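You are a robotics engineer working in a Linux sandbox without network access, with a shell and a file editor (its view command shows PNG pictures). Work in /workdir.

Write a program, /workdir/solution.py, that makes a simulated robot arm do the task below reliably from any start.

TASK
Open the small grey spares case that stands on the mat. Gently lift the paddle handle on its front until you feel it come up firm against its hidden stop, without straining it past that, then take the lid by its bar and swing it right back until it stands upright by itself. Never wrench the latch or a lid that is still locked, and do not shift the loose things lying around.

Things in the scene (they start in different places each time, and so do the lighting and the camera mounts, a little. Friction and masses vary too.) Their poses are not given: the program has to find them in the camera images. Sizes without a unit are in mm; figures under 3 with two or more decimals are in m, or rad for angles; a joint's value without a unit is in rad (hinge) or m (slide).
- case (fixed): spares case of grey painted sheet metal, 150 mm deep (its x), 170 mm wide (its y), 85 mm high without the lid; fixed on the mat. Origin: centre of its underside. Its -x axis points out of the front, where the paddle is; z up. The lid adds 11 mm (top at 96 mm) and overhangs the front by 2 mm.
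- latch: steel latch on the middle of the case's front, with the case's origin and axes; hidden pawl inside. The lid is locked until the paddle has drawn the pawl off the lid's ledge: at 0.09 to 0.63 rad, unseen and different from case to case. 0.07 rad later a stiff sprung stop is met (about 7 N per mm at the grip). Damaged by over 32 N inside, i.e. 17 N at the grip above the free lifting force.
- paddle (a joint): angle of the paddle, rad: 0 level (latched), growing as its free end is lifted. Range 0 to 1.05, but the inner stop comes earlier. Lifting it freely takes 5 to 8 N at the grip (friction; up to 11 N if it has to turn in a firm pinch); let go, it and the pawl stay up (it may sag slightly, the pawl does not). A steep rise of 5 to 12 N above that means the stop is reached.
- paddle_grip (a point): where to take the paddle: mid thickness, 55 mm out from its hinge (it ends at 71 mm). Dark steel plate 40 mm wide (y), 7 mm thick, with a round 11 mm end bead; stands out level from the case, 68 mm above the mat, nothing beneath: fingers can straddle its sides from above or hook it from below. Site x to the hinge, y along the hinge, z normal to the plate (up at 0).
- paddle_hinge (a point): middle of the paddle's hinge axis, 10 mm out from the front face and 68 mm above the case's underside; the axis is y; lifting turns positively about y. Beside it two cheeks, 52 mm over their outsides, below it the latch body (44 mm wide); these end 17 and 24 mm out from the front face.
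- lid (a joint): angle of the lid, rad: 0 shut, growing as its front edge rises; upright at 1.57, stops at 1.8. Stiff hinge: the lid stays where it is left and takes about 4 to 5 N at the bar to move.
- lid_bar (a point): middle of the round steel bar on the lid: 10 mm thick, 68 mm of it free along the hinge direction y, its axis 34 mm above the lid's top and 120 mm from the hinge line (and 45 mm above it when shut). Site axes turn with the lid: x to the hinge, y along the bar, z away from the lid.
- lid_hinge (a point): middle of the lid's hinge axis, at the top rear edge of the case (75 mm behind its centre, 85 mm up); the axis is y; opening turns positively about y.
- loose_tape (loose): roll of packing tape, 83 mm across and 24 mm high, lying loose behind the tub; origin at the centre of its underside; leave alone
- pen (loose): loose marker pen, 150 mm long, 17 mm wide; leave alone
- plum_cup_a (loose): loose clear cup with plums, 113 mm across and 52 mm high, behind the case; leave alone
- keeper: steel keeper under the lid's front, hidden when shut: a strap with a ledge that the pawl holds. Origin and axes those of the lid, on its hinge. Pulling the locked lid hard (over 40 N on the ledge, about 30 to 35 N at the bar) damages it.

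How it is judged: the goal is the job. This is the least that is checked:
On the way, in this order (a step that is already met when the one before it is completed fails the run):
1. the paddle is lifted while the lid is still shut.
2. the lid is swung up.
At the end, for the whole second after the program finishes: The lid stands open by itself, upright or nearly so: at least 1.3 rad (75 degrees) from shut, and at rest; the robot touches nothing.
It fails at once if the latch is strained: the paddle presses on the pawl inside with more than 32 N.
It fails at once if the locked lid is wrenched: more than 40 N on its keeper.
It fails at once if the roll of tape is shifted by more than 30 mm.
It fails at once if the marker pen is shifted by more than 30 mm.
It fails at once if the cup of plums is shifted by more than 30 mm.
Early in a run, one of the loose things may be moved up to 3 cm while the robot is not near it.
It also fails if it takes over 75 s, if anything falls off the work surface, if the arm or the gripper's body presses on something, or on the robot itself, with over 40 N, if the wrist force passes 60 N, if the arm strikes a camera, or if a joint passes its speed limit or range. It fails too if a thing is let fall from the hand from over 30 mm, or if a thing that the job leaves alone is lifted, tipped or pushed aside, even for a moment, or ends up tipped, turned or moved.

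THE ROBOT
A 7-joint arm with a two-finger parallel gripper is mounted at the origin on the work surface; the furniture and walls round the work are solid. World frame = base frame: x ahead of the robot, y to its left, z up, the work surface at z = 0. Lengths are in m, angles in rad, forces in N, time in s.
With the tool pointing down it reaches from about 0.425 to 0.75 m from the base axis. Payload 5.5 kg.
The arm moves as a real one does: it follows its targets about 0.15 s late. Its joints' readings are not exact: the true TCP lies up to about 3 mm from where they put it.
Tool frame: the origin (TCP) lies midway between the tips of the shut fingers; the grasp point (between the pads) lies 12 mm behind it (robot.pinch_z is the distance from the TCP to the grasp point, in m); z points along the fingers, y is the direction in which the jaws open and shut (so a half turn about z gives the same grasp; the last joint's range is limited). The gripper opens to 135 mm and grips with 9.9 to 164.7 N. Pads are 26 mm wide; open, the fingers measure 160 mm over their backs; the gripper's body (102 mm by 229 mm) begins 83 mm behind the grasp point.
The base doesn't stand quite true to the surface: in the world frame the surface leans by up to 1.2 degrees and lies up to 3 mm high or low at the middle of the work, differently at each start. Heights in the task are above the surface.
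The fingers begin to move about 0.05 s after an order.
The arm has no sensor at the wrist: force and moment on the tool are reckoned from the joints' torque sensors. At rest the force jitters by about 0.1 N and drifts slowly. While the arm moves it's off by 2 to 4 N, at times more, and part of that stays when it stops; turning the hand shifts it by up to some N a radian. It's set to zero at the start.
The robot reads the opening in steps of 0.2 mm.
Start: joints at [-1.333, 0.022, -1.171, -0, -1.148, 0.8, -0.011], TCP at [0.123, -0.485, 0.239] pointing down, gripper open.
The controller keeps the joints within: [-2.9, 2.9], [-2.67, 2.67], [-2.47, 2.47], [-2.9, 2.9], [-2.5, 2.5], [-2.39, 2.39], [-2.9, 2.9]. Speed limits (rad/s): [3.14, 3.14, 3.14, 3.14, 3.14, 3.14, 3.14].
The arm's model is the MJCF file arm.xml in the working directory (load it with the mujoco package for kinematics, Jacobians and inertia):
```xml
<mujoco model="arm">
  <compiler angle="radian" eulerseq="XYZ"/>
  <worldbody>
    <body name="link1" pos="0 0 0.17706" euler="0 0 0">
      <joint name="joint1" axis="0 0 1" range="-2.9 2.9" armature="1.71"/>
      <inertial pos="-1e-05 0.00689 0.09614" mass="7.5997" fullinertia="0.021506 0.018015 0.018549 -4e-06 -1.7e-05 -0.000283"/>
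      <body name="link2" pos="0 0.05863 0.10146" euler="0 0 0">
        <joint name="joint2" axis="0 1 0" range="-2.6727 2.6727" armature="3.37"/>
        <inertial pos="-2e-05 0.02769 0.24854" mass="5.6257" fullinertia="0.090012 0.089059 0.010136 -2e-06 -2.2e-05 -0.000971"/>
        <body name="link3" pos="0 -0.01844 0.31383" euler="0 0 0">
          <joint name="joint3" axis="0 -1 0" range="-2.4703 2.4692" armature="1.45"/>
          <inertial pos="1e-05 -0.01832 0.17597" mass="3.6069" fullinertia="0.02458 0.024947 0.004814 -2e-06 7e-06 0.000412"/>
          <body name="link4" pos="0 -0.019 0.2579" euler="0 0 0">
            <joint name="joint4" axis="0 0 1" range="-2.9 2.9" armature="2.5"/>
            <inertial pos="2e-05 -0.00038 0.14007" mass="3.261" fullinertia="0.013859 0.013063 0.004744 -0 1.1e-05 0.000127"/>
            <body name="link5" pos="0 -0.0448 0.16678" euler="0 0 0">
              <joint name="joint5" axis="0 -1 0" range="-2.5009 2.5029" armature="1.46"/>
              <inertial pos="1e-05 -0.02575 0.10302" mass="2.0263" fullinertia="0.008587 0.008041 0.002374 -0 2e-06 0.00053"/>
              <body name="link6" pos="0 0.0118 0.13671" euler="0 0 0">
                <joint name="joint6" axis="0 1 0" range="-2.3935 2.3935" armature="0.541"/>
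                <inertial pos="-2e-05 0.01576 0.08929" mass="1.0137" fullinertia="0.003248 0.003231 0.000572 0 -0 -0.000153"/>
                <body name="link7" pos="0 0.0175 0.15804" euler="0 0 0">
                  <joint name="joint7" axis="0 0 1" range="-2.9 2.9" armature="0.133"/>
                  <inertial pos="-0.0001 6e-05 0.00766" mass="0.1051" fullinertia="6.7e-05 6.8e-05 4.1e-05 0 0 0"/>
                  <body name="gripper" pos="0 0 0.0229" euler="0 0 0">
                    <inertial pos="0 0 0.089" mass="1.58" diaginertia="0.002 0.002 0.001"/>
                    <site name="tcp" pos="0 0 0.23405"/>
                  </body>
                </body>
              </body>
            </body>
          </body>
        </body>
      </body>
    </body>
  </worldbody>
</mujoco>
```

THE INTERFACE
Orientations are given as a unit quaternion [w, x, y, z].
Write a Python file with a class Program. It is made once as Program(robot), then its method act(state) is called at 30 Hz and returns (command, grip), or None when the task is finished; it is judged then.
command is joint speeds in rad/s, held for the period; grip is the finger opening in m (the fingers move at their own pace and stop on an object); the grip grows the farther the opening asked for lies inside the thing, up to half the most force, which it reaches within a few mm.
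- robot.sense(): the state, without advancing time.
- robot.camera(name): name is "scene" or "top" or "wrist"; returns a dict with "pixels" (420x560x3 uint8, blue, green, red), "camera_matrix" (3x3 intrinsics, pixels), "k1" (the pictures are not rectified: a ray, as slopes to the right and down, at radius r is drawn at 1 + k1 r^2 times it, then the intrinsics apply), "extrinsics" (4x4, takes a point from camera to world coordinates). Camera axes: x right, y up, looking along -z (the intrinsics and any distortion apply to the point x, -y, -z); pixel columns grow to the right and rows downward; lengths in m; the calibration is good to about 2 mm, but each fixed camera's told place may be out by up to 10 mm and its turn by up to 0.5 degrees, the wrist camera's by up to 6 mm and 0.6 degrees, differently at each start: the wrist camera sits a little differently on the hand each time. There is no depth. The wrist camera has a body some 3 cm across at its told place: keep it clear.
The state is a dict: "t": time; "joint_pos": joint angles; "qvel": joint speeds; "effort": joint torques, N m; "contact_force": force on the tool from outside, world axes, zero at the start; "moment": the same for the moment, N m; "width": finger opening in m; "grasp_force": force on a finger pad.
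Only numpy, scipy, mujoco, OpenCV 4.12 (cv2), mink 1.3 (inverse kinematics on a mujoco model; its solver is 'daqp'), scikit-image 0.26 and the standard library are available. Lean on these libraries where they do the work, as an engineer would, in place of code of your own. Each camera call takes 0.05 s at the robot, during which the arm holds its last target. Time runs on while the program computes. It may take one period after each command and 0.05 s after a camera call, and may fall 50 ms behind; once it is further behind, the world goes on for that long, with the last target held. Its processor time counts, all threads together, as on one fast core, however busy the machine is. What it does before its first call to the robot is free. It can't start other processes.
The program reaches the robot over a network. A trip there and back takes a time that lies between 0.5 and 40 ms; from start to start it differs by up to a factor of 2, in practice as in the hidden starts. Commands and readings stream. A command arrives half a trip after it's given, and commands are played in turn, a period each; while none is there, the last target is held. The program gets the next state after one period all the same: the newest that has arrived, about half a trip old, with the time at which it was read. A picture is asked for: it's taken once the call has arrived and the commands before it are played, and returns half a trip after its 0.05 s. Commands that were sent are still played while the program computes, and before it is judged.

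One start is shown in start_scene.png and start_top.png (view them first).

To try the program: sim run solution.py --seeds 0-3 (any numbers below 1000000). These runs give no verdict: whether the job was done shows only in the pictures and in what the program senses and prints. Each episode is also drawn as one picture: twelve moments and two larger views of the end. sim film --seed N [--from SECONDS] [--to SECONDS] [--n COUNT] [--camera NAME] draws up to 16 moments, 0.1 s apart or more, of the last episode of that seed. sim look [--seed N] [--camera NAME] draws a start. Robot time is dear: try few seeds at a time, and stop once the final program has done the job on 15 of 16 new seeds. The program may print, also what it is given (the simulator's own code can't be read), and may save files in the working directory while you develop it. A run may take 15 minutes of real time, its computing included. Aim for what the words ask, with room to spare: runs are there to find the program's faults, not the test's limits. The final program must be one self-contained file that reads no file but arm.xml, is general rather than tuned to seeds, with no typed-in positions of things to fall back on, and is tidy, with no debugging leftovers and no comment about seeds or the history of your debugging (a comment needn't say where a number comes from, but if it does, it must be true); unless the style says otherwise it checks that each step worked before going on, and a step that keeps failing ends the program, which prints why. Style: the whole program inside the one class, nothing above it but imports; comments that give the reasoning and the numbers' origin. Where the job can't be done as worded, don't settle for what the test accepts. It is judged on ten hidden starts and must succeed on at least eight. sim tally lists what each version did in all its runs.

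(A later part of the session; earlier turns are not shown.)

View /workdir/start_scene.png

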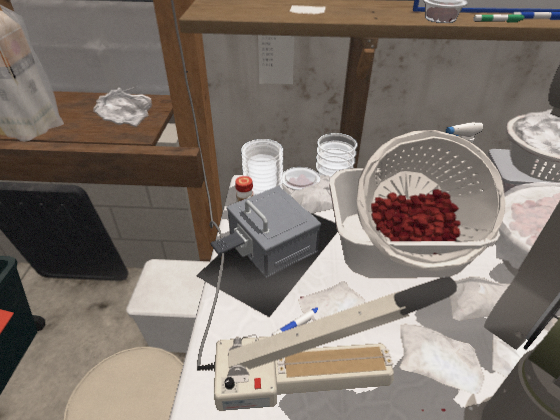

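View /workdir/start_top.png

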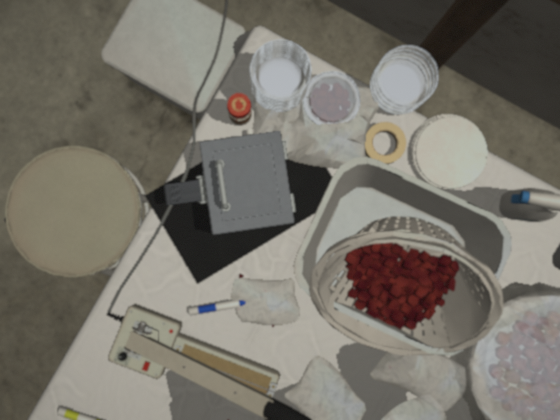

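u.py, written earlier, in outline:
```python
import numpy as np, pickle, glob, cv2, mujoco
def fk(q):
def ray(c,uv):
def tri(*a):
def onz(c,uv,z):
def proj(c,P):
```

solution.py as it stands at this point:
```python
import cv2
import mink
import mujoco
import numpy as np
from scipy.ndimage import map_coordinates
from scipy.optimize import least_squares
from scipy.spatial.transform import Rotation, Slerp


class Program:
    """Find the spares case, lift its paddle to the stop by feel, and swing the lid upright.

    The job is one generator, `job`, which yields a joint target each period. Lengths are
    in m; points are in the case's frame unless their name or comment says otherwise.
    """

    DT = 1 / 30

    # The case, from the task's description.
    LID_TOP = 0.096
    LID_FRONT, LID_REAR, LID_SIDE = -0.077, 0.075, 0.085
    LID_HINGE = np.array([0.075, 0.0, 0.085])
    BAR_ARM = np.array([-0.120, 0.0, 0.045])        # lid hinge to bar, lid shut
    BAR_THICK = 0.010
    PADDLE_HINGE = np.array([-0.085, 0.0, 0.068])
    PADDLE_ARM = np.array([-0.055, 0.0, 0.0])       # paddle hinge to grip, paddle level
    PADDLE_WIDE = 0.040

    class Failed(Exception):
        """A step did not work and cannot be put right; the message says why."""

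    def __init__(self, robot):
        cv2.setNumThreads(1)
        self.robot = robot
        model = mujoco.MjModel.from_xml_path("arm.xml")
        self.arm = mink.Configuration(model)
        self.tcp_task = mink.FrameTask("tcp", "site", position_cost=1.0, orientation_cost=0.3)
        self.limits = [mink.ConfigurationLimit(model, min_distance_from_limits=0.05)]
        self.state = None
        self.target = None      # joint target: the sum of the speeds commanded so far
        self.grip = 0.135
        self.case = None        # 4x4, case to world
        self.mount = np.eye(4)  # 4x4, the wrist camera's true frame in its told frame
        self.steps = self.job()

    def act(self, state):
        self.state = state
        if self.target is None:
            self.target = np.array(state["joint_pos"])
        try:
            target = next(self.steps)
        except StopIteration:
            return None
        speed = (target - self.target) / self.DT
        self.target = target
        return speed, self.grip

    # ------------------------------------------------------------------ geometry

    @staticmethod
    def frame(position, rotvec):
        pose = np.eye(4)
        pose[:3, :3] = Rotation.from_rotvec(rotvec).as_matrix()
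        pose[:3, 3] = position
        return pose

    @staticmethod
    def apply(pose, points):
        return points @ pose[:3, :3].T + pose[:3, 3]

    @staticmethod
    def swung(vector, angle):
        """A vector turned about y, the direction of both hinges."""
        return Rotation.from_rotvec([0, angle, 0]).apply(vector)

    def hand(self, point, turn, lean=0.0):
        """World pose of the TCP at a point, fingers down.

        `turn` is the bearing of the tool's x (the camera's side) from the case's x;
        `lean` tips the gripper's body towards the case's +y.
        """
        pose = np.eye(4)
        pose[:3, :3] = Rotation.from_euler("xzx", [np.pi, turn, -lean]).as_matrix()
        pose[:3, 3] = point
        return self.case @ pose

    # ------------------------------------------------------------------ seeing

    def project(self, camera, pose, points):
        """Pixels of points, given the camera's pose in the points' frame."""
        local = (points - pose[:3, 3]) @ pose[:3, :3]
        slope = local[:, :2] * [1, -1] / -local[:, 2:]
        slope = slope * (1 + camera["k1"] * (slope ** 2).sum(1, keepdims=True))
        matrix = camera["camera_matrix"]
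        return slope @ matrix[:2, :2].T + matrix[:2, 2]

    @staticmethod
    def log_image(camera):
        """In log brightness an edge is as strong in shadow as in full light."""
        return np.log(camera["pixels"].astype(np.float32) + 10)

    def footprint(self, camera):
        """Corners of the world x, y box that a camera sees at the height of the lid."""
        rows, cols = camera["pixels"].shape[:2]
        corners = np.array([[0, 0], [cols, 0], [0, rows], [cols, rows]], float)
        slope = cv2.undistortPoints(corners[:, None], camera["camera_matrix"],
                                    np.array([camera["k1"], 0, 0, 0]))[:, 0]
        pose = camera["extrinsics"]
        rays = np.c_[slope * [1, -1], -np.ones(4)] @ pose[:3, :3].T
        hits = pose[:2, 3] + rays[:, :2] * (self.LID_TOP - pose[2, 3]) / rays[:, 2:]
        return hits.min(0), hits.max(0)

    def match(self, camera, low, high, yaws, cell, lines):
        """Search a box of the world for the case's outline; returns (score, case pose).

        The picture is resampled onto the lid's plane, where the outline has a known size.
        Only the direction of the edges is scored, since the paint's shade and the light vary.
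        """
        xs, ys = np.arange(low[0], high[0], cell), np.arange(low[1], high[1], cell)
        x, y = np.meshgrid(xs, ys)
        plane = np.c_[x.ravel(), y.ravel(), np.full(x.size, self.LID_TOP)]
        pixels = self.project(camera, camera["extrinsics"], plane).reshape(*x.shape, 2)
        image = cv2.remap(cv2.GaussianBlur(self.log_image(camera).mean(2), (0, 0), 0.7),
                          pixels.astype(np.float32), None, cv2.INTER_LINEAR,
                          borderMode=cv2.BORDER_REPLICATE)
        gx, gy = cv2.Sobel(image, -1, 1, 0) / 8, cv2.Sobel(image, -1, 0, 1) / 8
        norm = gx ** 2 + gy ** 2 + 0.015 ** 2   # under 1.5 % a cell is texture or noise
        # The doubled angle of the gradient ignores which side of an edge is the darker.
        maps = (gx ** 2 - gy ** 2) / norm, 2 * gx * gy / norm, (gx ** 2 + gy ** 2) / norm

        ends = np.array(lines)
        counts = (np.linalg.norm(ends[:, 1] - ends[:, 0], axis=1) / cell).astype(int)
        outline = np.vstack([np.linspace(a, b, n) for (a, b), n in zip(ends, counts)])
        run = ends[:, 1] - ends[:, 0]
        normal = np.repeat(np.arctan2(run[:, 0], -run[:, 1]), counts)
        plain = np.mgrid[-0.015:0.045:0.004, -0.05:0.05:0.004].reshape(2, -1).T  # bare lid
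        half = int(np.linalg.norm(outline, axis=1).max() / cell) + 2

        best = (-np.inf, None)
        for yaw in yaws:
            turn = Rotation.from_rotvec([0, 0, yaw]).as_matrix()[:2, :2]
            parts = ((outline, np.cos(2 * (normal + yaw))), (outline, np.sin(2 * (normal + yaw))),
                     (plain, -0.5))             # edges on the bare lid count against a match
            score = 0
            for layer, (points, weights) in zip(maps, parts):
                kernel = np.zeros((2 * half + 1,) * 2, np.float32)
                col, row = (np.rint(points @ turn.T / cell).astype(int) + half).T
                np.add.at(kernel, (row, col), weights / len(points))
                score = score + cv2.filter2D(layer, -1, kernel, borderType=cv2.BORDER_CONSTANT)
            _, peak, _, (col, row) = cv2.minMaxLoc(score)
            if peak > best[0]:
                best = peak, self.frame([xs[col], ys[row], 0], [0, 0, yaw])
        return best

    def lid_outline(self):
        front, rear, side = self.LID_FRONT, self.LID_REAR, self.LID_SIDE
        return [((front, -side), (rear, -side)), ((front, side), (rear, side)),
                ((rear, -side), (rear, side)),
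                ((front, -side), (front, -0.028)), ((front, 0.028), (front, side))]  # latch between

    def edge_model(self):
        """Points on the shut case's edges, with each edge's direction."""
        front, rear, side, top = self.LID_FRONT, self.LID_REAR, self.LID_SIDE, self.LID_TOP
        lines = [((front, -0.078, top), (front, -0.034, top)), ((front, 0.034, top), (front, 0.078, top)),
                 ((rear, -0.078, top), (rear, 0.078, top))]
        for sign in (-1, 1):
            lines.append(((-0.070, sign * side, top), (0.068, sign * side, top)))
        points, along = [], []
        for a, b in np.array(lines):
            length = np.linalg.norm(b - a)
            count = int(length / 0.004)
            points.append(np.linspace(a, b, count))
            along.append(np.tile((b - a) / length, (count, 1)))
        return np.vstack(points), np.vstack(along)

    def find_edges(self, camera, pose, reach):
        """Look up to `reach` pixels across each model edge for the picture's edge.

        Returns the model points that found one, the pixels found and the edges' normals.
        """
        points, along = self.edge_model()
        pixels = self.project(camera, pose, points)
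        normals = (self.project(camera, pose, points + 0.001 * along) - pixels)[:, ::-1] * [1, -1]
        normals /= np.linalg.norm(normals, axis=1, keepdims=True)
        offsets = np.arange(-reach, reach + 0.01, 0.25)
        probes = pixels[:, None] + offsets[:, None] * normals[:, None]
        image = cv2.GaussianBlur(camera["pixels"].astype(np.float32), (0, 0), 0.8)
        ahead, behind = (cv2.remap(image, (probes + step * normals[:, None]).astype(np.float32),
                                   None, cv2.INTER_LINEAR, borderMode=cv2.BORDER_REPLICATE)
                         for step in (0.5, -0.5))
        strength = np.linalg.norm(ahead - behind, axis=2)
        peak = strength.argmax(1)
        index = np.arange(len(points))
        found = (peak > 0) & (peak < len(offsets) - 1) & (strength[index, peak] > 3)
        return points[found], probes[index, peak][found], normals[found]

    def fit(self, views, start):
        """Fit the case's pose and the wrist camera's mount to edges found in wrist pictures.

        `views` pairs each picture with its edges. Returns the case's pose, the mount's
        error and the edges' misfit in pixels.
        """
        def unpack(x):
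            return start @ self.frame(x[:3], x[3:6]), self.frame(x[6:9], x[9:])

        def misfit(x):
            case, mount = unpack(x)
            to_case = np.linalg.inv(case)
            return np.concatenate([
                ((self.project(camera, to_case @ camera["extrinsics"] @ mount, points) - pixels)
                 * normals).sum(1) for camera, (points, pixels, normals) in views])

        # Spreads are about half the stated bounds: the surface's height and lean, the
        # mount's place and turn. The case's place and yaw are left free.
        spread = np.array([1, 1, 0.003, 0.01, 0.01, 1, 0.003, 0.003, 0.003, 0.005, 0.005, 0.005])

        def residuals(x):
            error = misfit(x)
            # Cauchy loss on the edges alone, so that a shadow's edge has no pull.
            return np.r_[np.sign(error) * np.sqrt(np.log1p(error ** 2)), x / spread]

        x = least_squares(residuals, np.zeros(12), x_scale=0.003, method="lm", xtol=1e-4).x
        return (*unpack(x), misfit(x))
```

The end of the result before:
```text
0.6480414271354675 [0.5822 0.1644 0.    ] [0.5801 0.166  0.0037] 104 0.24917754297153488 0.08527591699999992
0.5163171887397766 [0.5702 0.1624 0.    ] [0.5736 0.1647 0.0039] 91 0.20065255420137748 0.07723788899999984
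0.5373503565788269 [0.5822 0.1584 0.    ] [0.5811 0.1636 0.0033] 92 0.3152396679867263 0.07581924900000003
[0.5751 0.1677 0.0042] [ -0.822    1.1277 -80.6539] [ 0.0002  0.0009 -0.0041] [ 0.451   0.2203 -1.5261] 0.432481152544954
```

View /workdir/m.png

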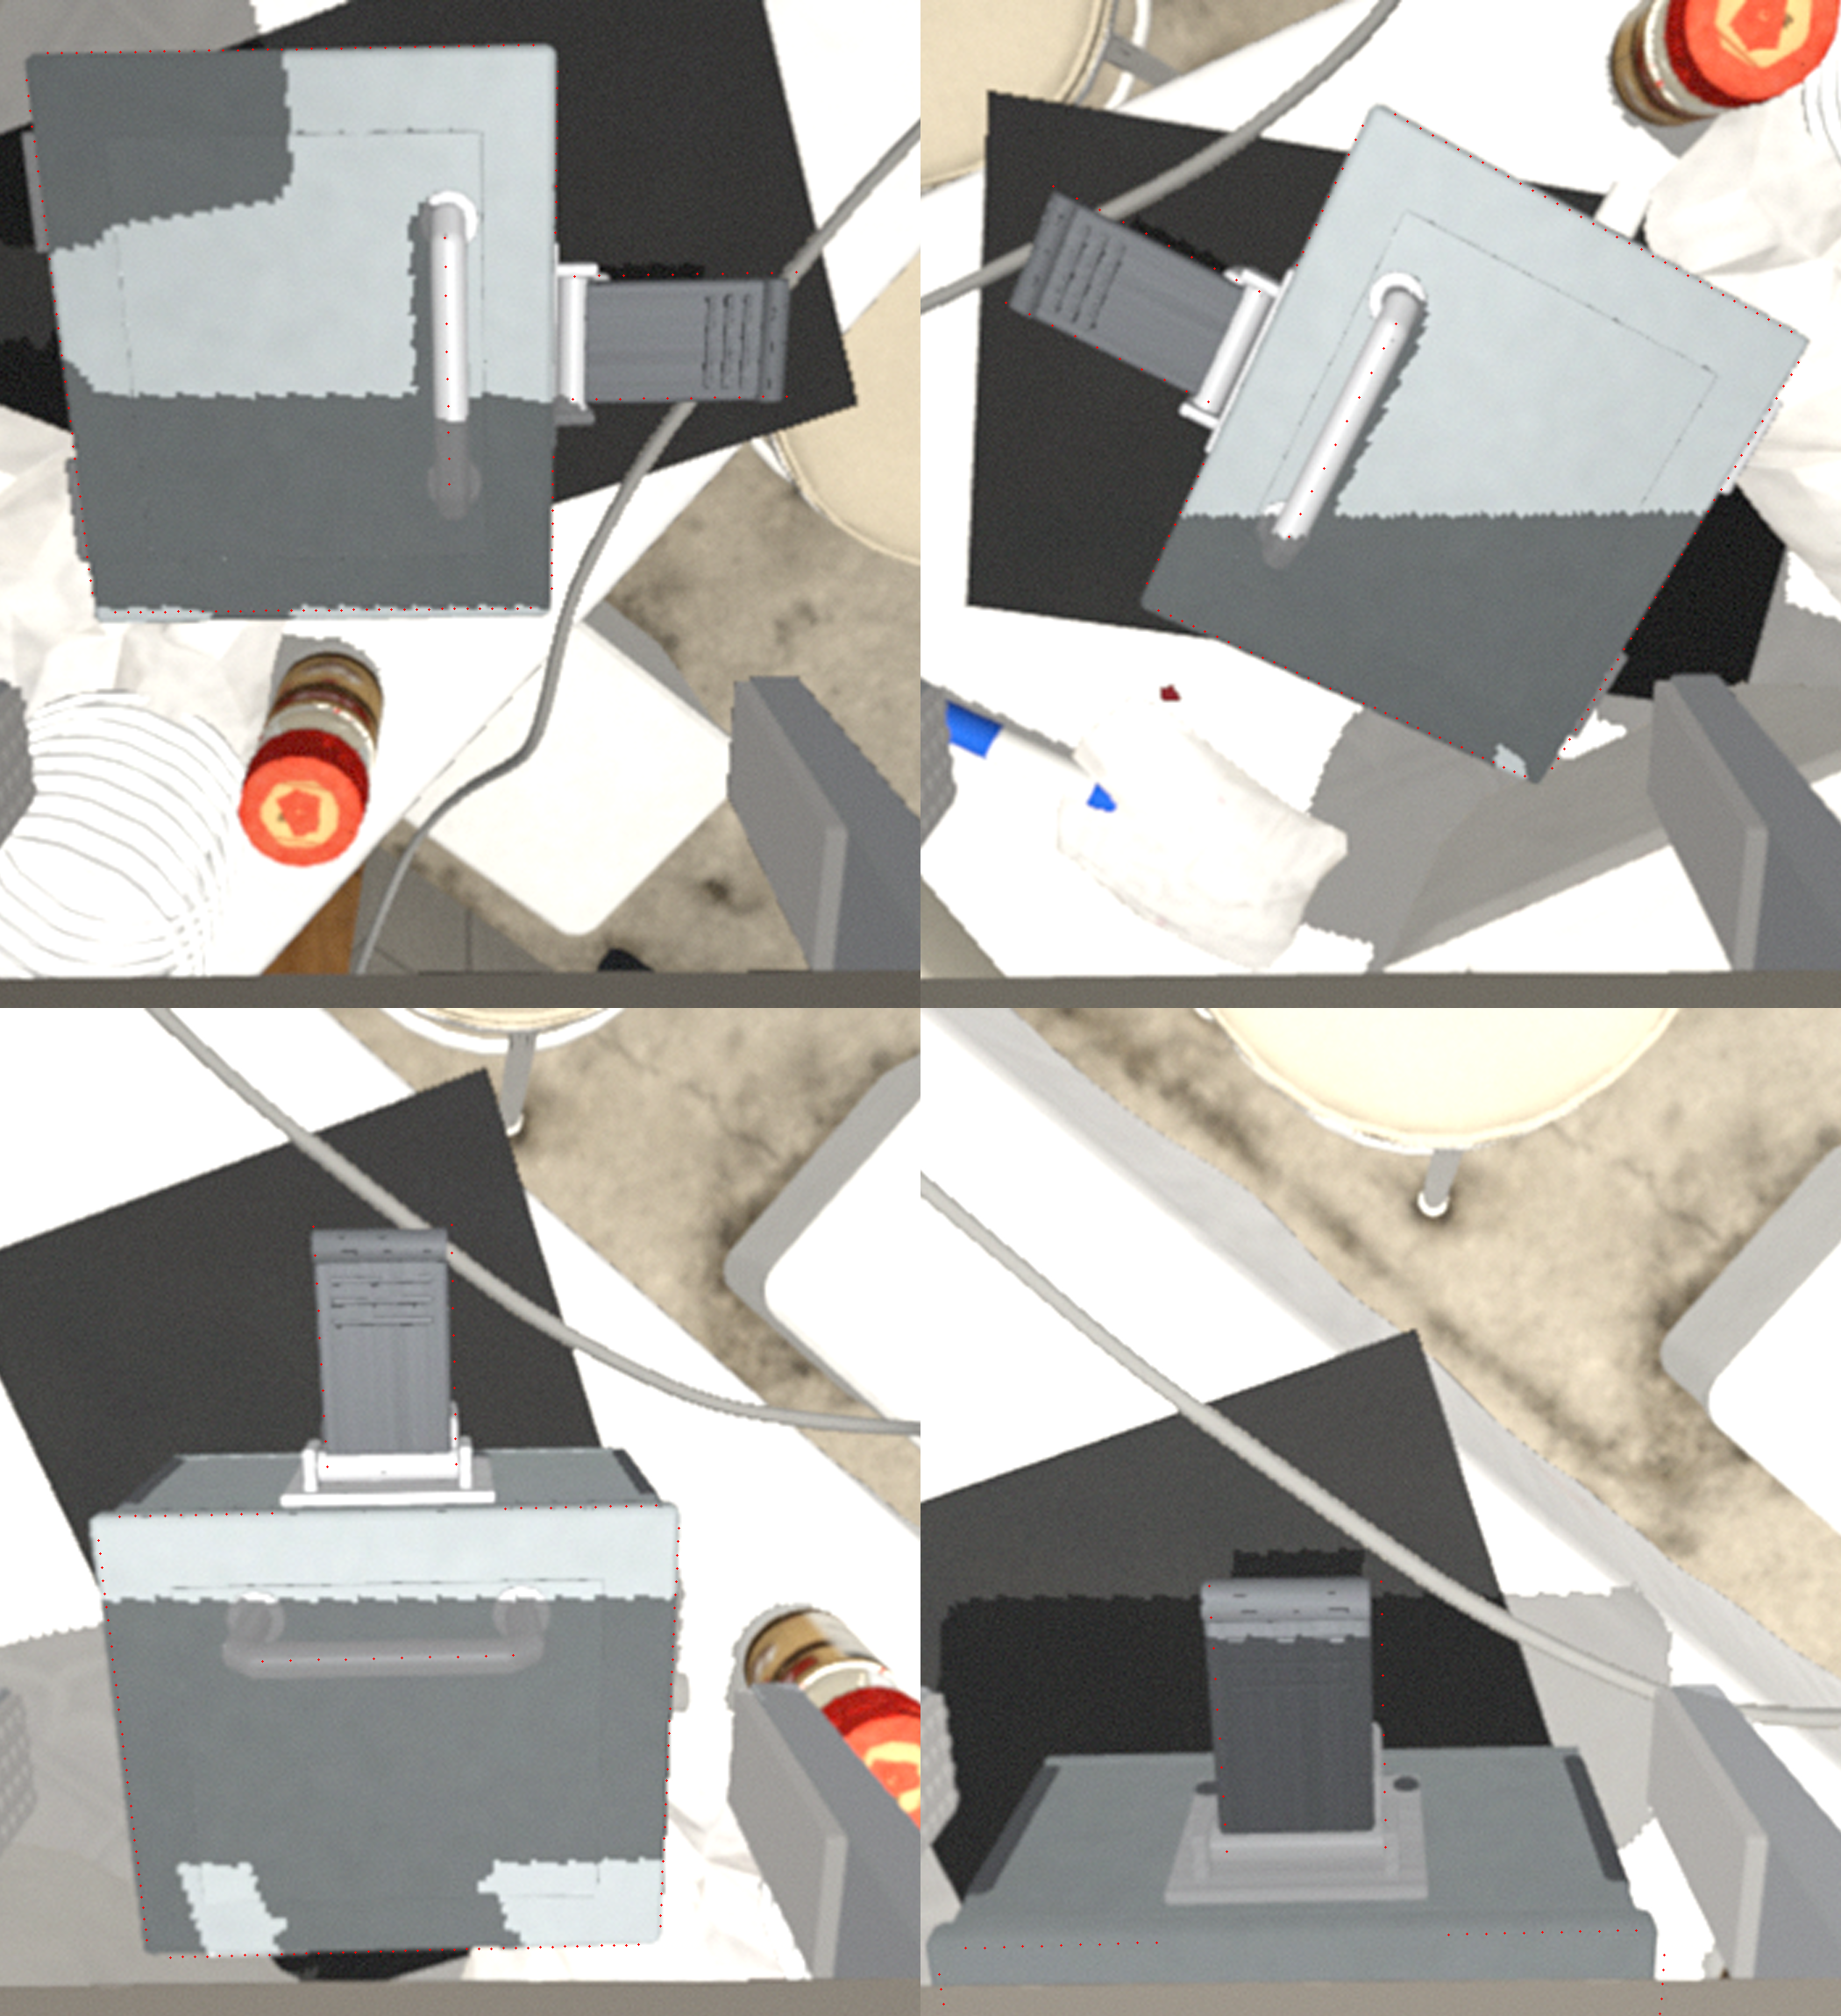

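```bash
cd /workdir; cat > tdim.py <<'E'
from u import *
from solution import Program
from scipy.spatial.transform import Rotation as Ro
from scipy.optimize import least_squares
Program.job=lambda s:None;P=Program(None)
log,views,b=pickle.load(open(sorted(glob.glob('data/e_*'))[0],'rb'))
def model(d):
    f,r,s,pw,pe=d
    L=[((f,-.078,.096),(f,-.034,.096)),((f,.034,.096),(f,.078,.096)),((r,-.025,.096),(r,.025,.096)),((r,.066,.096),(r,.08,.096)),((r,-.066,.096),(r,-.08,.096)),((pe,-.016,.068),(pe,.016,.068))]
    for g in(-1,1): L+=[((-.07,g*s,.096),(.068,g*s,.096)),((-.143,g*pw,.0715),(-.1,g*pw,.0715))]
    N=[12,12,12,4,4,10,35,15,35,15]
    return np.vstack([np.linspace(a,b,n) for (a,b),n in zip(L,N)]),np.vstack([np.tile((np.array(b)-a)/np.linalg.norm(np.array(b)-a),(n,1)) for (a,b),n in zip(L,N)]),np.repeat(range(10),N)
d0=np.array([-.077,.075,.085,.02,-.156]);x=np.zeros(17)
c0=P.frame([.5755,.1677,.002],[0,0,np.radians(-80.6)])
un=lambda x:(c0@P.frame(x[:3],x[3:6]),P.frame(x[6:9],x[9:12]),d0+x[12:])
for reach in (8,6,4,3,3):
    cs,mt,dd=un(x);pts,al,ids=model(dd);P.edge_model=lambda:(pts,al);V=[]
    for k,(c,st) in enumerate(views[2:6]):
        e=P.find_edges(c,np.linalg.inv(cs)@c['extrinsics']@mt,reach)
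        idx=np.array([np.where((pts==p).all(1))[0][0] for p in e[0]]);ok=e[1][:,1]<365
        V.append((c,idx[ok],e[1][ok],e[2][ok]))
    def mis(x):
        cs,mt,dd=un(x);p=model(dd)[0]
        return [((P.project(c,np.linalg.inv(cs)@c['extrinsics']@mt,p[i])-px)*n).sum(1) for c,i,px,n in V]
    def res(x):
        e=np.concatenate(mis(x));return np.r_[np.sign(e)*np.sqrt(np.log1p(e*e)),x/np.array([1,1,.003,.01,.01,1,.003,.003,.003,.005,.005,.005,.003,.003,.003,.001,.003])]
    x=least_squares(res,x,x_scale=.003).x
    print(x*1e3)
for (c,i,px,n),e in zip(V,mis(x)): print([(k,int((ids[i]==k).sum()),round(float(np.median(e[ids[i]==k])),1)) for k in np.unique(ids[i]).tolist()])
cs,mt,dd=un(x)
for c,st in views[2:7]: print((np.linalg.inv(fk(st['joint_pos']))@c['extrinsics'])[:3,3],(np.linalg.inv(fk(st['joint_pos']))@c['extrinsics']@mt)[:3,3])
c,st=views[6];c=dict(c);c['extrinsics']=np.linalg.inv(fk(st['joint_pos']))@c['extrinsics']@mt
for p in [(273,1757),(303,1757),(478,1757),(510,1757)]:
  o,v=ray(c,(p[0]/1.6,(p[1]-1344)/1.6));print(p,1e3*(o+v*(.013-o[0])/v[0]))
E
python tdim.py
```

```text
[ 0.2551  2.6964 -3.1102  7.7802  9.199  24.4178 -0.7487  0.0674  3.2843 11.5539 -4.032  -5.6841 -0.3812  4.704   4.7046  0.3971 -3.8802]
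[ 0.5257  2.2526  1.1871 -0.1235 11.6816 21.2391 -0.5065  3.4864 -0.1489  2.4139 -2.3586 -8.4268 -0.1511  1.3764  2.608  -0.1778 -1.3036]
[ 0.2647  2.3211  1.1987  1.0439 17.0366 20.7731 -0.3484  3.7362 -0.0921  1.8339 -1.8341 -8.4553 -0.4917  1.2921  2.6854 -0.2438 -0.8549]
[ 0.245   2.3504  1.2328  1.0522 16.9498 21.0072 -0.4907  3.7984 -0.1089  1.6336 -2.2697 -8.4221 -0.4653  1.2762  2.6765 -0.2548 -0.8352]
[ 0.2262  2.3458  1.2056  1.2053 17.087  21.0142 -0.5797  3.8037 -0.0769  1.6634 -2.5164 -8.5397 -0.4711  1.2949  2.6917 -0.2619 -0.8474]
[(0, 12, 0.3), (1, 12, 0.3), (2, 12, -0.0), (3, 4, -0.4), (4, 3, 0.0), (5, 10, -0.3), (6, 35, 0.0), (7, 15, -0.2), (8, 33, 0.0), (9, 15, -0.0)]
[(0, 12, 0.1), (1, 12, 0.3), (2, 12, 0.0), (3, 3, -0.2), (4, 4, 0.2), (5, 9, -0.7), (6, 34, -0.0), (7, 15, 0.2), (8, 35, -0.0), (9, 15, 0.2)]
[(0, 12, -0.3), (1, 12, -0.2), (2, 11, 0.5), (3, 4, 0.4), (4, 4, 0.3), (5, 10, 0.2), (6, 35, -0.0), (7, 15, -0.0), (8, 34, -0.0), (9, 15, 0.2)]
[(0, 4, -0.5), (1, 3, -1.5), (5, 10, 0.4), (6, 1, -0.5), (7, 15, 0.0), (8, 2, 0.8), (9, 13, 0.0)]
[ 0.093   0.0158 -0.1932] [ 0.0966  0.0153 -0.192 ]
[ 0.0929  0.0158 -0.1932] [ 0.0965  0.0152 -0.192 ]
[ 0.093   0.0158 -0.1932] [ 0.0966  0.0153 -0.192 ]
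[ 0.093   0.0158 -0.1932] [ 0.0966  0.0152 -0.192 ]
[ 0.093   0.0158 -0.1932] [ 0.0966  0.0152 -0.192 ]
(273, 1757) [ 13.     -36.1754  -1.3948]
(303, 1757) [ 13.     -26.7991  -1.628 ]
(478, 1757) [13.     27.6593 -2.8988]
(510, 1757) [13.     37.5601 -3.1144]
```

```bash
cd /workdir; python - <<'E'
s=open('solution.py').read()
s=s.replace("from scipy.ndimage import map_coordinates\n","")
s=s.replace("""    LID_FRONT, LID_REAR, LID_SIDE = -0.077, 0.075, 0.085
""","""    LID_FRONT = -0.077
""")
s=s.replace("""    PADDLE_WIDE = 0.040
""","""    PADDLE_WIDE, PADDLE_TOP, PADDLE_END = 0.040, 0.0715, -0.156
    # The lid overhangs the rear and the sides a little too, as measured in wrist pictures.
    LID_REAR, LID_SIDE = 0.076, 0.087
""")
a=s.index("        lines = [((front, -0.078");b=s.index("        points, along = [], []")
s=s[:a]+"""        edge, end, level = self.PADDLE_WIDE / 2, self.PADDLE_END, self.PADDLE_HINGE[2]
        # The stretches keep clear of the rounded corners, the latch and the hinge's knuckles.
        lines = [((rear, -0.025, top), (rear, 0.025, top)), ((end, -0.016, level), (end, 0.016, level))]
        for s in (-1, 1):
            lines += [((front, s * 0.034, top), (front, s * 0.080, top)),
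                      ((rear, s * 0.066, top), (rear, s * 0.080, top)),
                      ((-0.070, s * side, top), (0.068, s * side, top)),
                      ((-0.143, s * edge, self.PADDLE_TOP), (-0.100, s * edge, self.PADDLE_TOP))]
"""+s[b:]
s=s.replace("        self.case = None ","        self.zero = np.zeros(3)  # force reading with nothing touched\n        self.case = None ")
s+='''
    # ------------------------------------------------------------------ moving and feeling

    def tcp(self, joints):
        self.arm.update(joints)
        return self.arm.get_transform_frame_to_world("tcp", "site").as_matrix()

    def where(self):
        """The TCP's place in the case's frame, from the joints' readings."""
        return self.apply(np.linalg.inv(self.case), self.tcp(self.state["joint_pos"])[:3, 3])

    def joints_for(self, pose):
        """Joint target for a TCP pose one period away from the present target."""
        self.arm.update(self.target)
        self.tcp_task.set_target(mink.SE3.from_matrix(pose))
        for _ in range(2):
            step = mink.solve_ik(self.arm, [self.tcp_task], 1.0, "daqp", damping=1e-6, limits=self.limits)
            self.arm.integrate_inplace(step, 1.0)
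        missed = np.linalg.norm(self.tcp_task.compute_error(self.arm)) > 0.005
        if missed or np.abs(self.arm.q - self.target).max() > 2.7 * self.DT:   # limit: 3.14 rad/s
            raise self.Failed("the arm cannot reach where it has to go")
        return self.arm.q

    def ease(self, seconds):
        """Shares of the way, one per period, for a move that starts and ends smoothly."""
        u = np.linspace(0, 1, int(seconds / self.DT) + 1)[1:]
        return np.clip(u ** 3 * (10 - 15 * u + 6 * u ** 2), 0, 1)

    def wait(self, seconds):
        for _ in range(round(seconds / self.DT)):
            yield self.target

    def move(self, goal, speed=0.16, limit=30):
        """Straight move at a mean speed, stopped by a change in force of `limit` N.

        The default limit allows for the reading's drift, over 15 N when the hand turns far.
        """
        start, before = self.tcp(self.target), np.array(self.state["contact_force"])
        turns = Rotation.from_matrix([start[:3, :3], goal[:3, :3]])
        angle = (turns[0].inv() * turns[1]).magnitude()
        way, between = goal[:3, 3] - start[:3, 3], Slerp([0, 1], turns)
        for u in self.ease(max(np.linalg.norm(way) / speed, angle / 1.1, 0.5)):
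            if np.linalg.norm(self.state["contact_force"] - before) > limit:
                raise self.Failed("the hand ran into something")
            yield self.joints_for(self.frame(start[:3, 3] + u * way, between(u).as_rotvec()))

    def tare(self):
        """Let the arm settle, then take the force reading as zero."""
        yield from self.wait(0.4)
        readings = []
        for _ in range(6):
            yield self.target
            readings.append(self.state["contact_force"])
        self.zero = np.mean(readings, axis=0)

    def force(self):
        """Force on the hand since the last tare, in the case's axes."""
        return (self.state["contact_force"] - self.zero) @ self.case[:3, :3]

    @staticmethod
    def beyond(value, band):
        return value - np.clip(value, -band, band)

    def pinch(self, point, turn, lean, thickness, squeeze):
        """Close on a fixed part until the pads press with `squeeze` N; returns the TCP's place.

        The part cannot centre itself between the jaws, so the hand gives way to whichever
        finger touches first.
        """
        jaw = self.case[:3, :3].T @ self.hand(point, turn, lean)[:3, 1]
        self.grip = thickness + 0.006
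        yield from self.tare()
        for _ in range(round(4 / self.DT)):
            side = self.force() @ jaw
            if self.state["grasp_force"] >= squeeze and abs(side) < 5:
                if abs(self.state["width"] - thickness) < 0.003:
                    return point
                break
            if self.state["grasp_force"] < squeeze and abs(side) < 8:
                self.grip = max(self.grip - 0.006 * self.DT, 0)
            point = point + jaw * np.clip(0.0004 * self.beyond(side, 2), -0.002, 0.002) * self.DT
            yield self.joints_for(self.hand(point, turn, lean))
        raise self.Failed(f"no proper grip: opening {1000 * self.state['width']:.1f} mm, "
                          f"expected {1000 * thickness:.0f} mm")

    # ------------------------------------------------------------------ the steps

    def find_case(self):
        """Find the case to a centimetre or two in the whole picture of the top camera."""
        bar, edge = self.LID_HINGE[0] + self.BAR_ARM[0], self.PADDLE_WIDE / 2
        lines = self.lid_outline()
        for s in (-1, 1):       # the paddle and the bar tell the front from the rear
            x = bar + s * self.BAR_THICK / 2
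            lines += [((-0.150, s * edge), (-0.100, s * edge)), ((x, -0.034), (x, 0.034))]
        for _ in range(3):
            camera = self.robot.camera("top")
            score, self.case = self.match(camera, *self.footprint(camera),
                                          np.radians(np.arange(0, 360, 4)), 0.003, lines)
            if score > 0.45:    # the case scores about 0.6 to 0.8, the clutter about 0.4
                return
            yield self.target
        raise self.Failed("the case is not to be seen in the top camera's picture")

    def swing_over(self):
        """Rise well above the clutter, at most 0.3 m high, and turn the base to face the case."""
        raised = self.tcp(self.target)
        raised[2, 3] = 0.42
        yield from self.move(raised)
        start = self.target
        angle = np.arctan2(*self.case[1::-1, 3]) - np.arctan2(*raised[1::-1, 3])
        for u in self.ease(max(abs(angle) / 0.8, 0.5)):
            yield start + u * angle * np.eye(7)[0]

    def measure_case(self):
        """Measure the case to about a millimetre with the wrist camera.

        The camera's error on the hand turns with the hand while the case stays, so pictures
        from three bearings tell the two apart.
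        """
        rough = self.case
        yaw = np.arctan2(rough[1, 0], rough[0, 0])
        views = []
        for turn in np.radians([290, 220, 155]):
            # The camera sits 93 mm out from the tool's axis and looks back towards it. From
            # here it sees the lid and the paddle whole, clear of the fingers.
            point = np.array([-0.03, 0, 0.25]) - 0.035 * np.array([np.cos(turn), np.sin(turn), 0])
            yield from self.move(self.hand(point, turn))
            yield from self.wait(0.4)
            camera = self.robot.camera("wrist")
            _, case = self.match(camera, rough[:2, 3] - 0.15, rough[:2, 3] + 0.15,
                                 yaw + np.radians(np.arange(-6, 6.1, 1.5)), 0.002, self.lid_outline())
            mount = np.eye(4)
            for reach in (7, 4):
                edges = self.find_edges(camera, np.linalg.inv(case) @ camera["extrinsics"] @ mount, reach)
                case, mount, _ = self.fit([(camera, edges)], case)
            views.append((camera, edges))
        for reach in (5, 3, 2):
            case, mount, _ = self.fit(views, case)
            views = [(camera, self.find_edges(camera, np.linalg.inv(case) @ camera["extrinsics"] @ mount, reach))
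                     for camera, _ in views]
        self.case, self.mount, misfit = self.fit(views, case)
        share = np.sum(np.abs(misfit) < 1) / (len(views) * len(self.edge_model()[0]))
        print(f"case at {np.round(self.case[:3, 3], 4)}; {share:.0%} of its edges fit within a pixel")
        if share < 0.55:
            raise self.Failed("the wrist pictures do not agree with the case's shape")

    def lift_paddle(self):
        """Pinch the paddle's sides from above and lift it along its arc until it comes up firm."""
        turn = np.pi            # jaws along the hinge, the camera out in front of the case
        point = self.PADDLE_HINGE + self.PADDLE_ARM - [0, 0, self.robot.pinch_z + 0.003]
        self.grip = self.PADDLE_WIDE + 0.024
        yield from self.move(self.hand(point + [0, 0, 0.09], turn))
        yield from self.move(self.hand(point, turn), speed=0.07, limit=12)
        point = yield from self.pinch(point, turn, 0, self.PADDLE_WIDE, squeeze=25)

        radius = np.linalg.norm(self.PADDLE_ARM)
        centre, first = point - self.PADDLE_ARM, self.where()
        angle, travels, loads = 0.0, [], []
        while True:
            travel = np.linalg.norm(self.where() - first)
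            load = -self.force() @ self.swung([0, 0, 1], angle)
            travels.append(travel)
            loads.append(load)
            behind = travel - np.array(travels)
            past = np.array(loads)[(behind > 0.002) & (behind < 0.006) & (np.array(travels) > 0.002)]
            if len(past) > 5 and np.mean(loads[-2:]) - np.median(past) > 7 or load > 19:
                break
            if angle > 0.85:
                raise self.Failed("the paddle met no stop")
            angle += 0.0025 / radius * self.DT
            yield self.joints_for(self.hand(centre + self.swung(self.PADDLE_ARM, angle), turn))
        print(f"paddle firm at {angle:.2f} rad, {load:.1f} N")
        self.grip = self.PADDLE_WIDE + 0.024
        yield from self.wait(0.4)
        point = centre + self.swung(self.PADDLE_ARM, angle)
        yield from self.move(self.hand([point[0], point[1], 0.17], turn), limit=12)

    def open_lid(self):
        """Pinch the bar from above and carry it round the hinge until the lid is upright."""
        turn = -np.pi / 2       # jaws across the bar
        reach = np.linalg.norm(self.apply(self.case, self.LID_HINGE + self.swung(self.BAR_ARM, 1.6))[:2])
        lean = np.clip((0.70 - reach) / 0.4, 0, 0.3)
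        up = np.array([0, np.sin(lean), np.cos(lean)])
        point = self.LID_HINGE + self.BAR_ARM + [0, 0.005, 0] - 0.019 * up
        self.grip = self.BAR_THICK + 0.024
        yield from self.move(self.hand(point + 0.06 * up, turn, lean))
        yield from self.move(self.hand(point, turn, lean), speed=0.06, limit=12)
        point = yield from self.pinch(point, turn, lean, self.BAR_THICK, squeeze=20)

        radius = np.linalg.norm(self.BAR_ARM)
        centre, angle = point - self.BAR_ARM, 0.0
        while angle < 1.6:
            load = -self.force() @ np.cross([0, 1, 0], self.swung(self.BAR_ARM, angle) / radius)
            if load > 16 or np.linalg.norm(self.force()) > 35:
                raise self.Failed(f"lid stuck {angle:.2f} {self.force()}")
            speed = np.interp(angle, [0, 0.05, 0.15, 1.45, 1.6], [0.004, 0.004, 0.035, 0.035, 0.008])
            angle += speed / radius * self.DT
            yield self.joints_for(self.hand(centre + self.swung(self.BAR_ARM, angle), turn, lean))
        yield from self.wait(0.3)
        self.grip = self.BAR_THICK + 0.014
        yield from self.wait(0.4)
        point = centre + self.swung(self.BAR_ARM, angle)
        yield from self.move(self.hand(point + 0.09 * up, turn, lean), speed=0.08, limit=12)

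    def job(self):
        try:
            yield from self.find_case()
            yield from self.swing_over()
            yield from self.measure_case()
            yield from self.lift_paddle()
            yield from self.open_lid()
        except self.Failed as why:
            print(f"Stopped: {why}")
            self.grip = self.state["width"] + 0.01
        yield from self.wait(0.5)
'''
open('solution.py','w').write(s)
E
cat > mkdev.sh <<'E'
cat solution.py > dev.py
cat >> dev.py <<'X'


Base = Program
class Program(Base):
    def __init__(s, robot):
        s.log=[]; s.pics=[]
        class R:
            pinch_z=robot.pinch_z
            def camera(_, n):
                c=robot.camera(n); s.pics.append((n,c,s.state)); return c
        super().__init__(R())
    def act(s, st):
        import pickle,time
        r=super().act(st)
        g=s.steps; names=[]
        while g is not None and g.gi_frame is not None: names.append(g.gi_code.co_name); g=g.gi_yieldfrom
        s.log.append((names,st,s.target.copy(),s.grip,s.zero.copy()))
        if r is None:
            s.robot.camera('wrist'); s.robot.camera('scene')
            fn='data/d_%d.pkl'%time.time_ns(); print(fn)
            pickle.dump((s.log,s.pics,s.case,s.mount),open(fn,'wb'))
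        return r
X
E
cat > pl.py <<'E'
from u import *
import sys
fn=sys.argv[1] if sys.argv[1]!='-' else sorted(glob.glob('data/d_*'))[-1]
log,pics,case,mount=pickle.load(open(fn,'rb'))
L=[l for l in log if sys.argv[2] in l[0]];t=[l[1]['t'] for l in L];Ci=np.linalg.inv(case)
pos=lambda q:1e3*(Ci@fk(q))[:3,3]
z=L[-1][4]
plot([('F case',t,[(l[1]['contact_force']-z)@case[:3,:3] for l in L]),('err',t,[np.clip(pos(l[2])-pos(l[1]['joint_pos']),-4,4) for l in L]),('pos',t,[pos(l[1]['joint_pos']) for l in L]),('gf',t,[l[1]['grasp_force'] for l in L]),('w',t,[np.clip([1e3*l[1]['width'],1e3*l[3]],0,50) for l in L])],'p.png',H=300)
E
sh mkdev.sh; sim run dev.py --seeds 0; python pl.py - lift_paddle; cp p.png p1.png;  python pl.py - open_lid
```

```text
seed 0: ran (33.9 s, 1.0 s of it while the program computed)
  peaks (forces smoothed over 0.04 s; joint_speed as a share of its limit): {'wrist_N': 20.05, 'joint_speed': 0.64}
  printed:
    case at [0.5776 0.1681 0.0063]; 93% of its edges fit within a pixel
    Stopped: the paddle met no stop
    data/d_1799226141912943332.pkl
seed 0 drawn, picture: /workdir/pics/film_4_0.png
1 run
Traceback (most recent call last):
  File "/workdir/pl.py", line 7, in <module>
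    z=L[-1][4]
      ~^^^^
IndexError: list index out of range
```

View /workdir/p1.png

```bash
cd /workdir; sim film --seed 0 --from 14 --to 33 --n 12 --camera wrist
```

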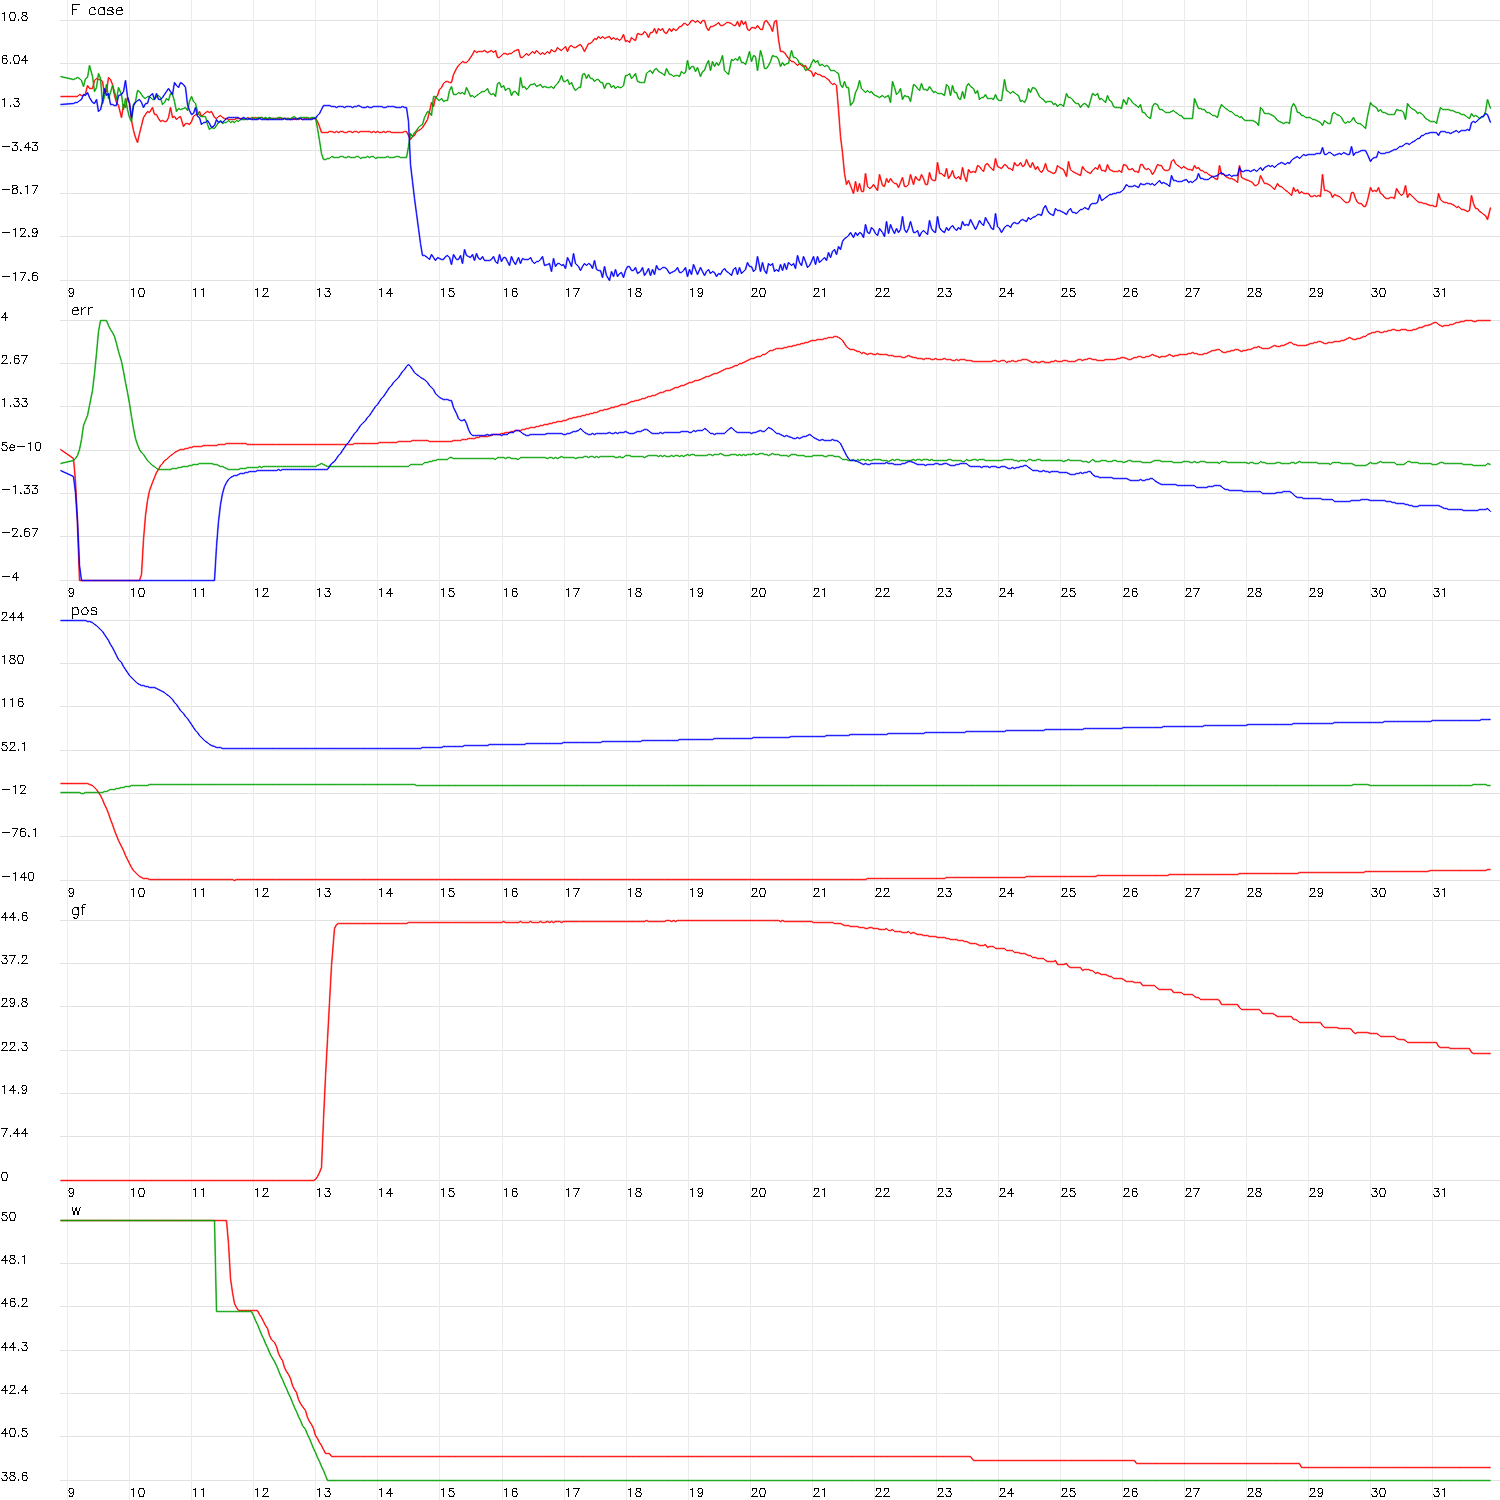

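```text
picture: /workdir/pics/part_0_0.png
```

View /workdir/pics/part_0_0.png

```bash
cd /workdir; sim film --seed 0 --from 14 --to 33 --n 4 --camera scene; python -c "
from u import *
log,pics,case,mount=pickle.load(open(sorted(glob.glob('data/d_*'))[-1],'rb'))
L=[l for l in log if 'lift_paddle' in l[0] and l[1]['t']>12.5];t=[l[1]['t'] for l in L];z=L[-1][4];m0=L[0][1]['moment']
plot([('M',t,[(l[1]['moment']-m0)@case[:3,:3] for l in L]),('qerr',t,[1e3*(l[2]-l[1]['joint_pos']) for l in L]),('q',t,[1e3*(l[1]['joint_pos']-L[0][2]) for l in L]),('eff',t,[l[1]['effort']-L[0][1]['effort'] for l in L])],'p.png')
"
```

View /workdir/p.png

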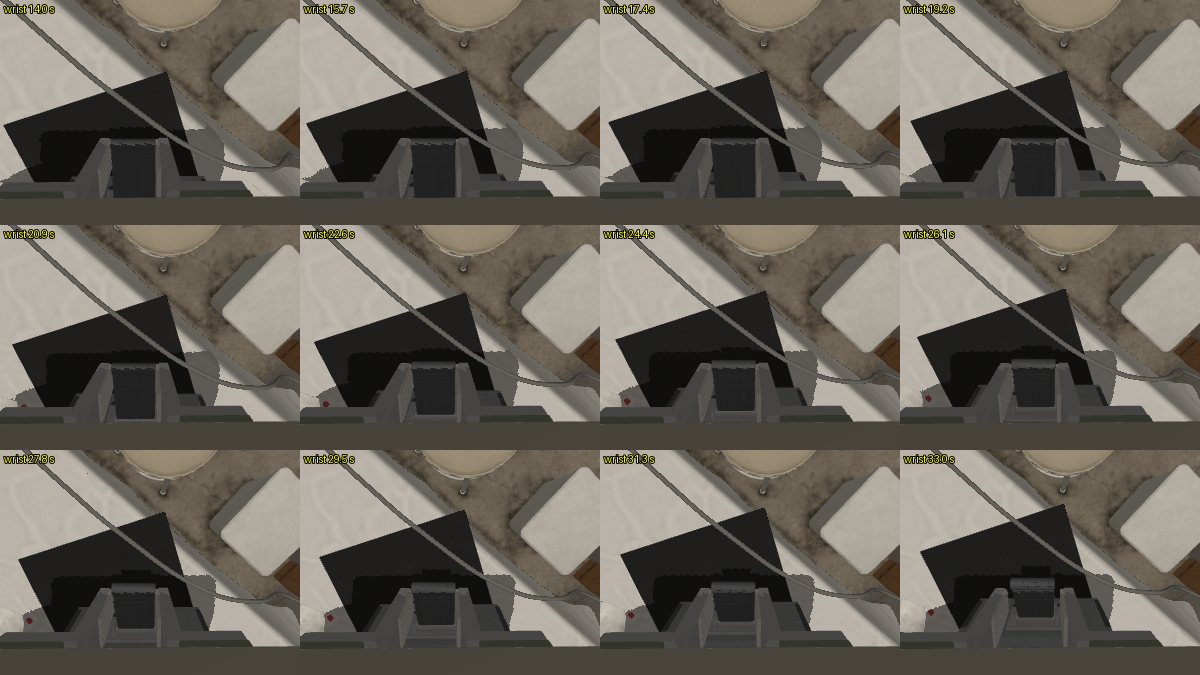

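```text
picture: /workdir/pics/part_1_0.png
```

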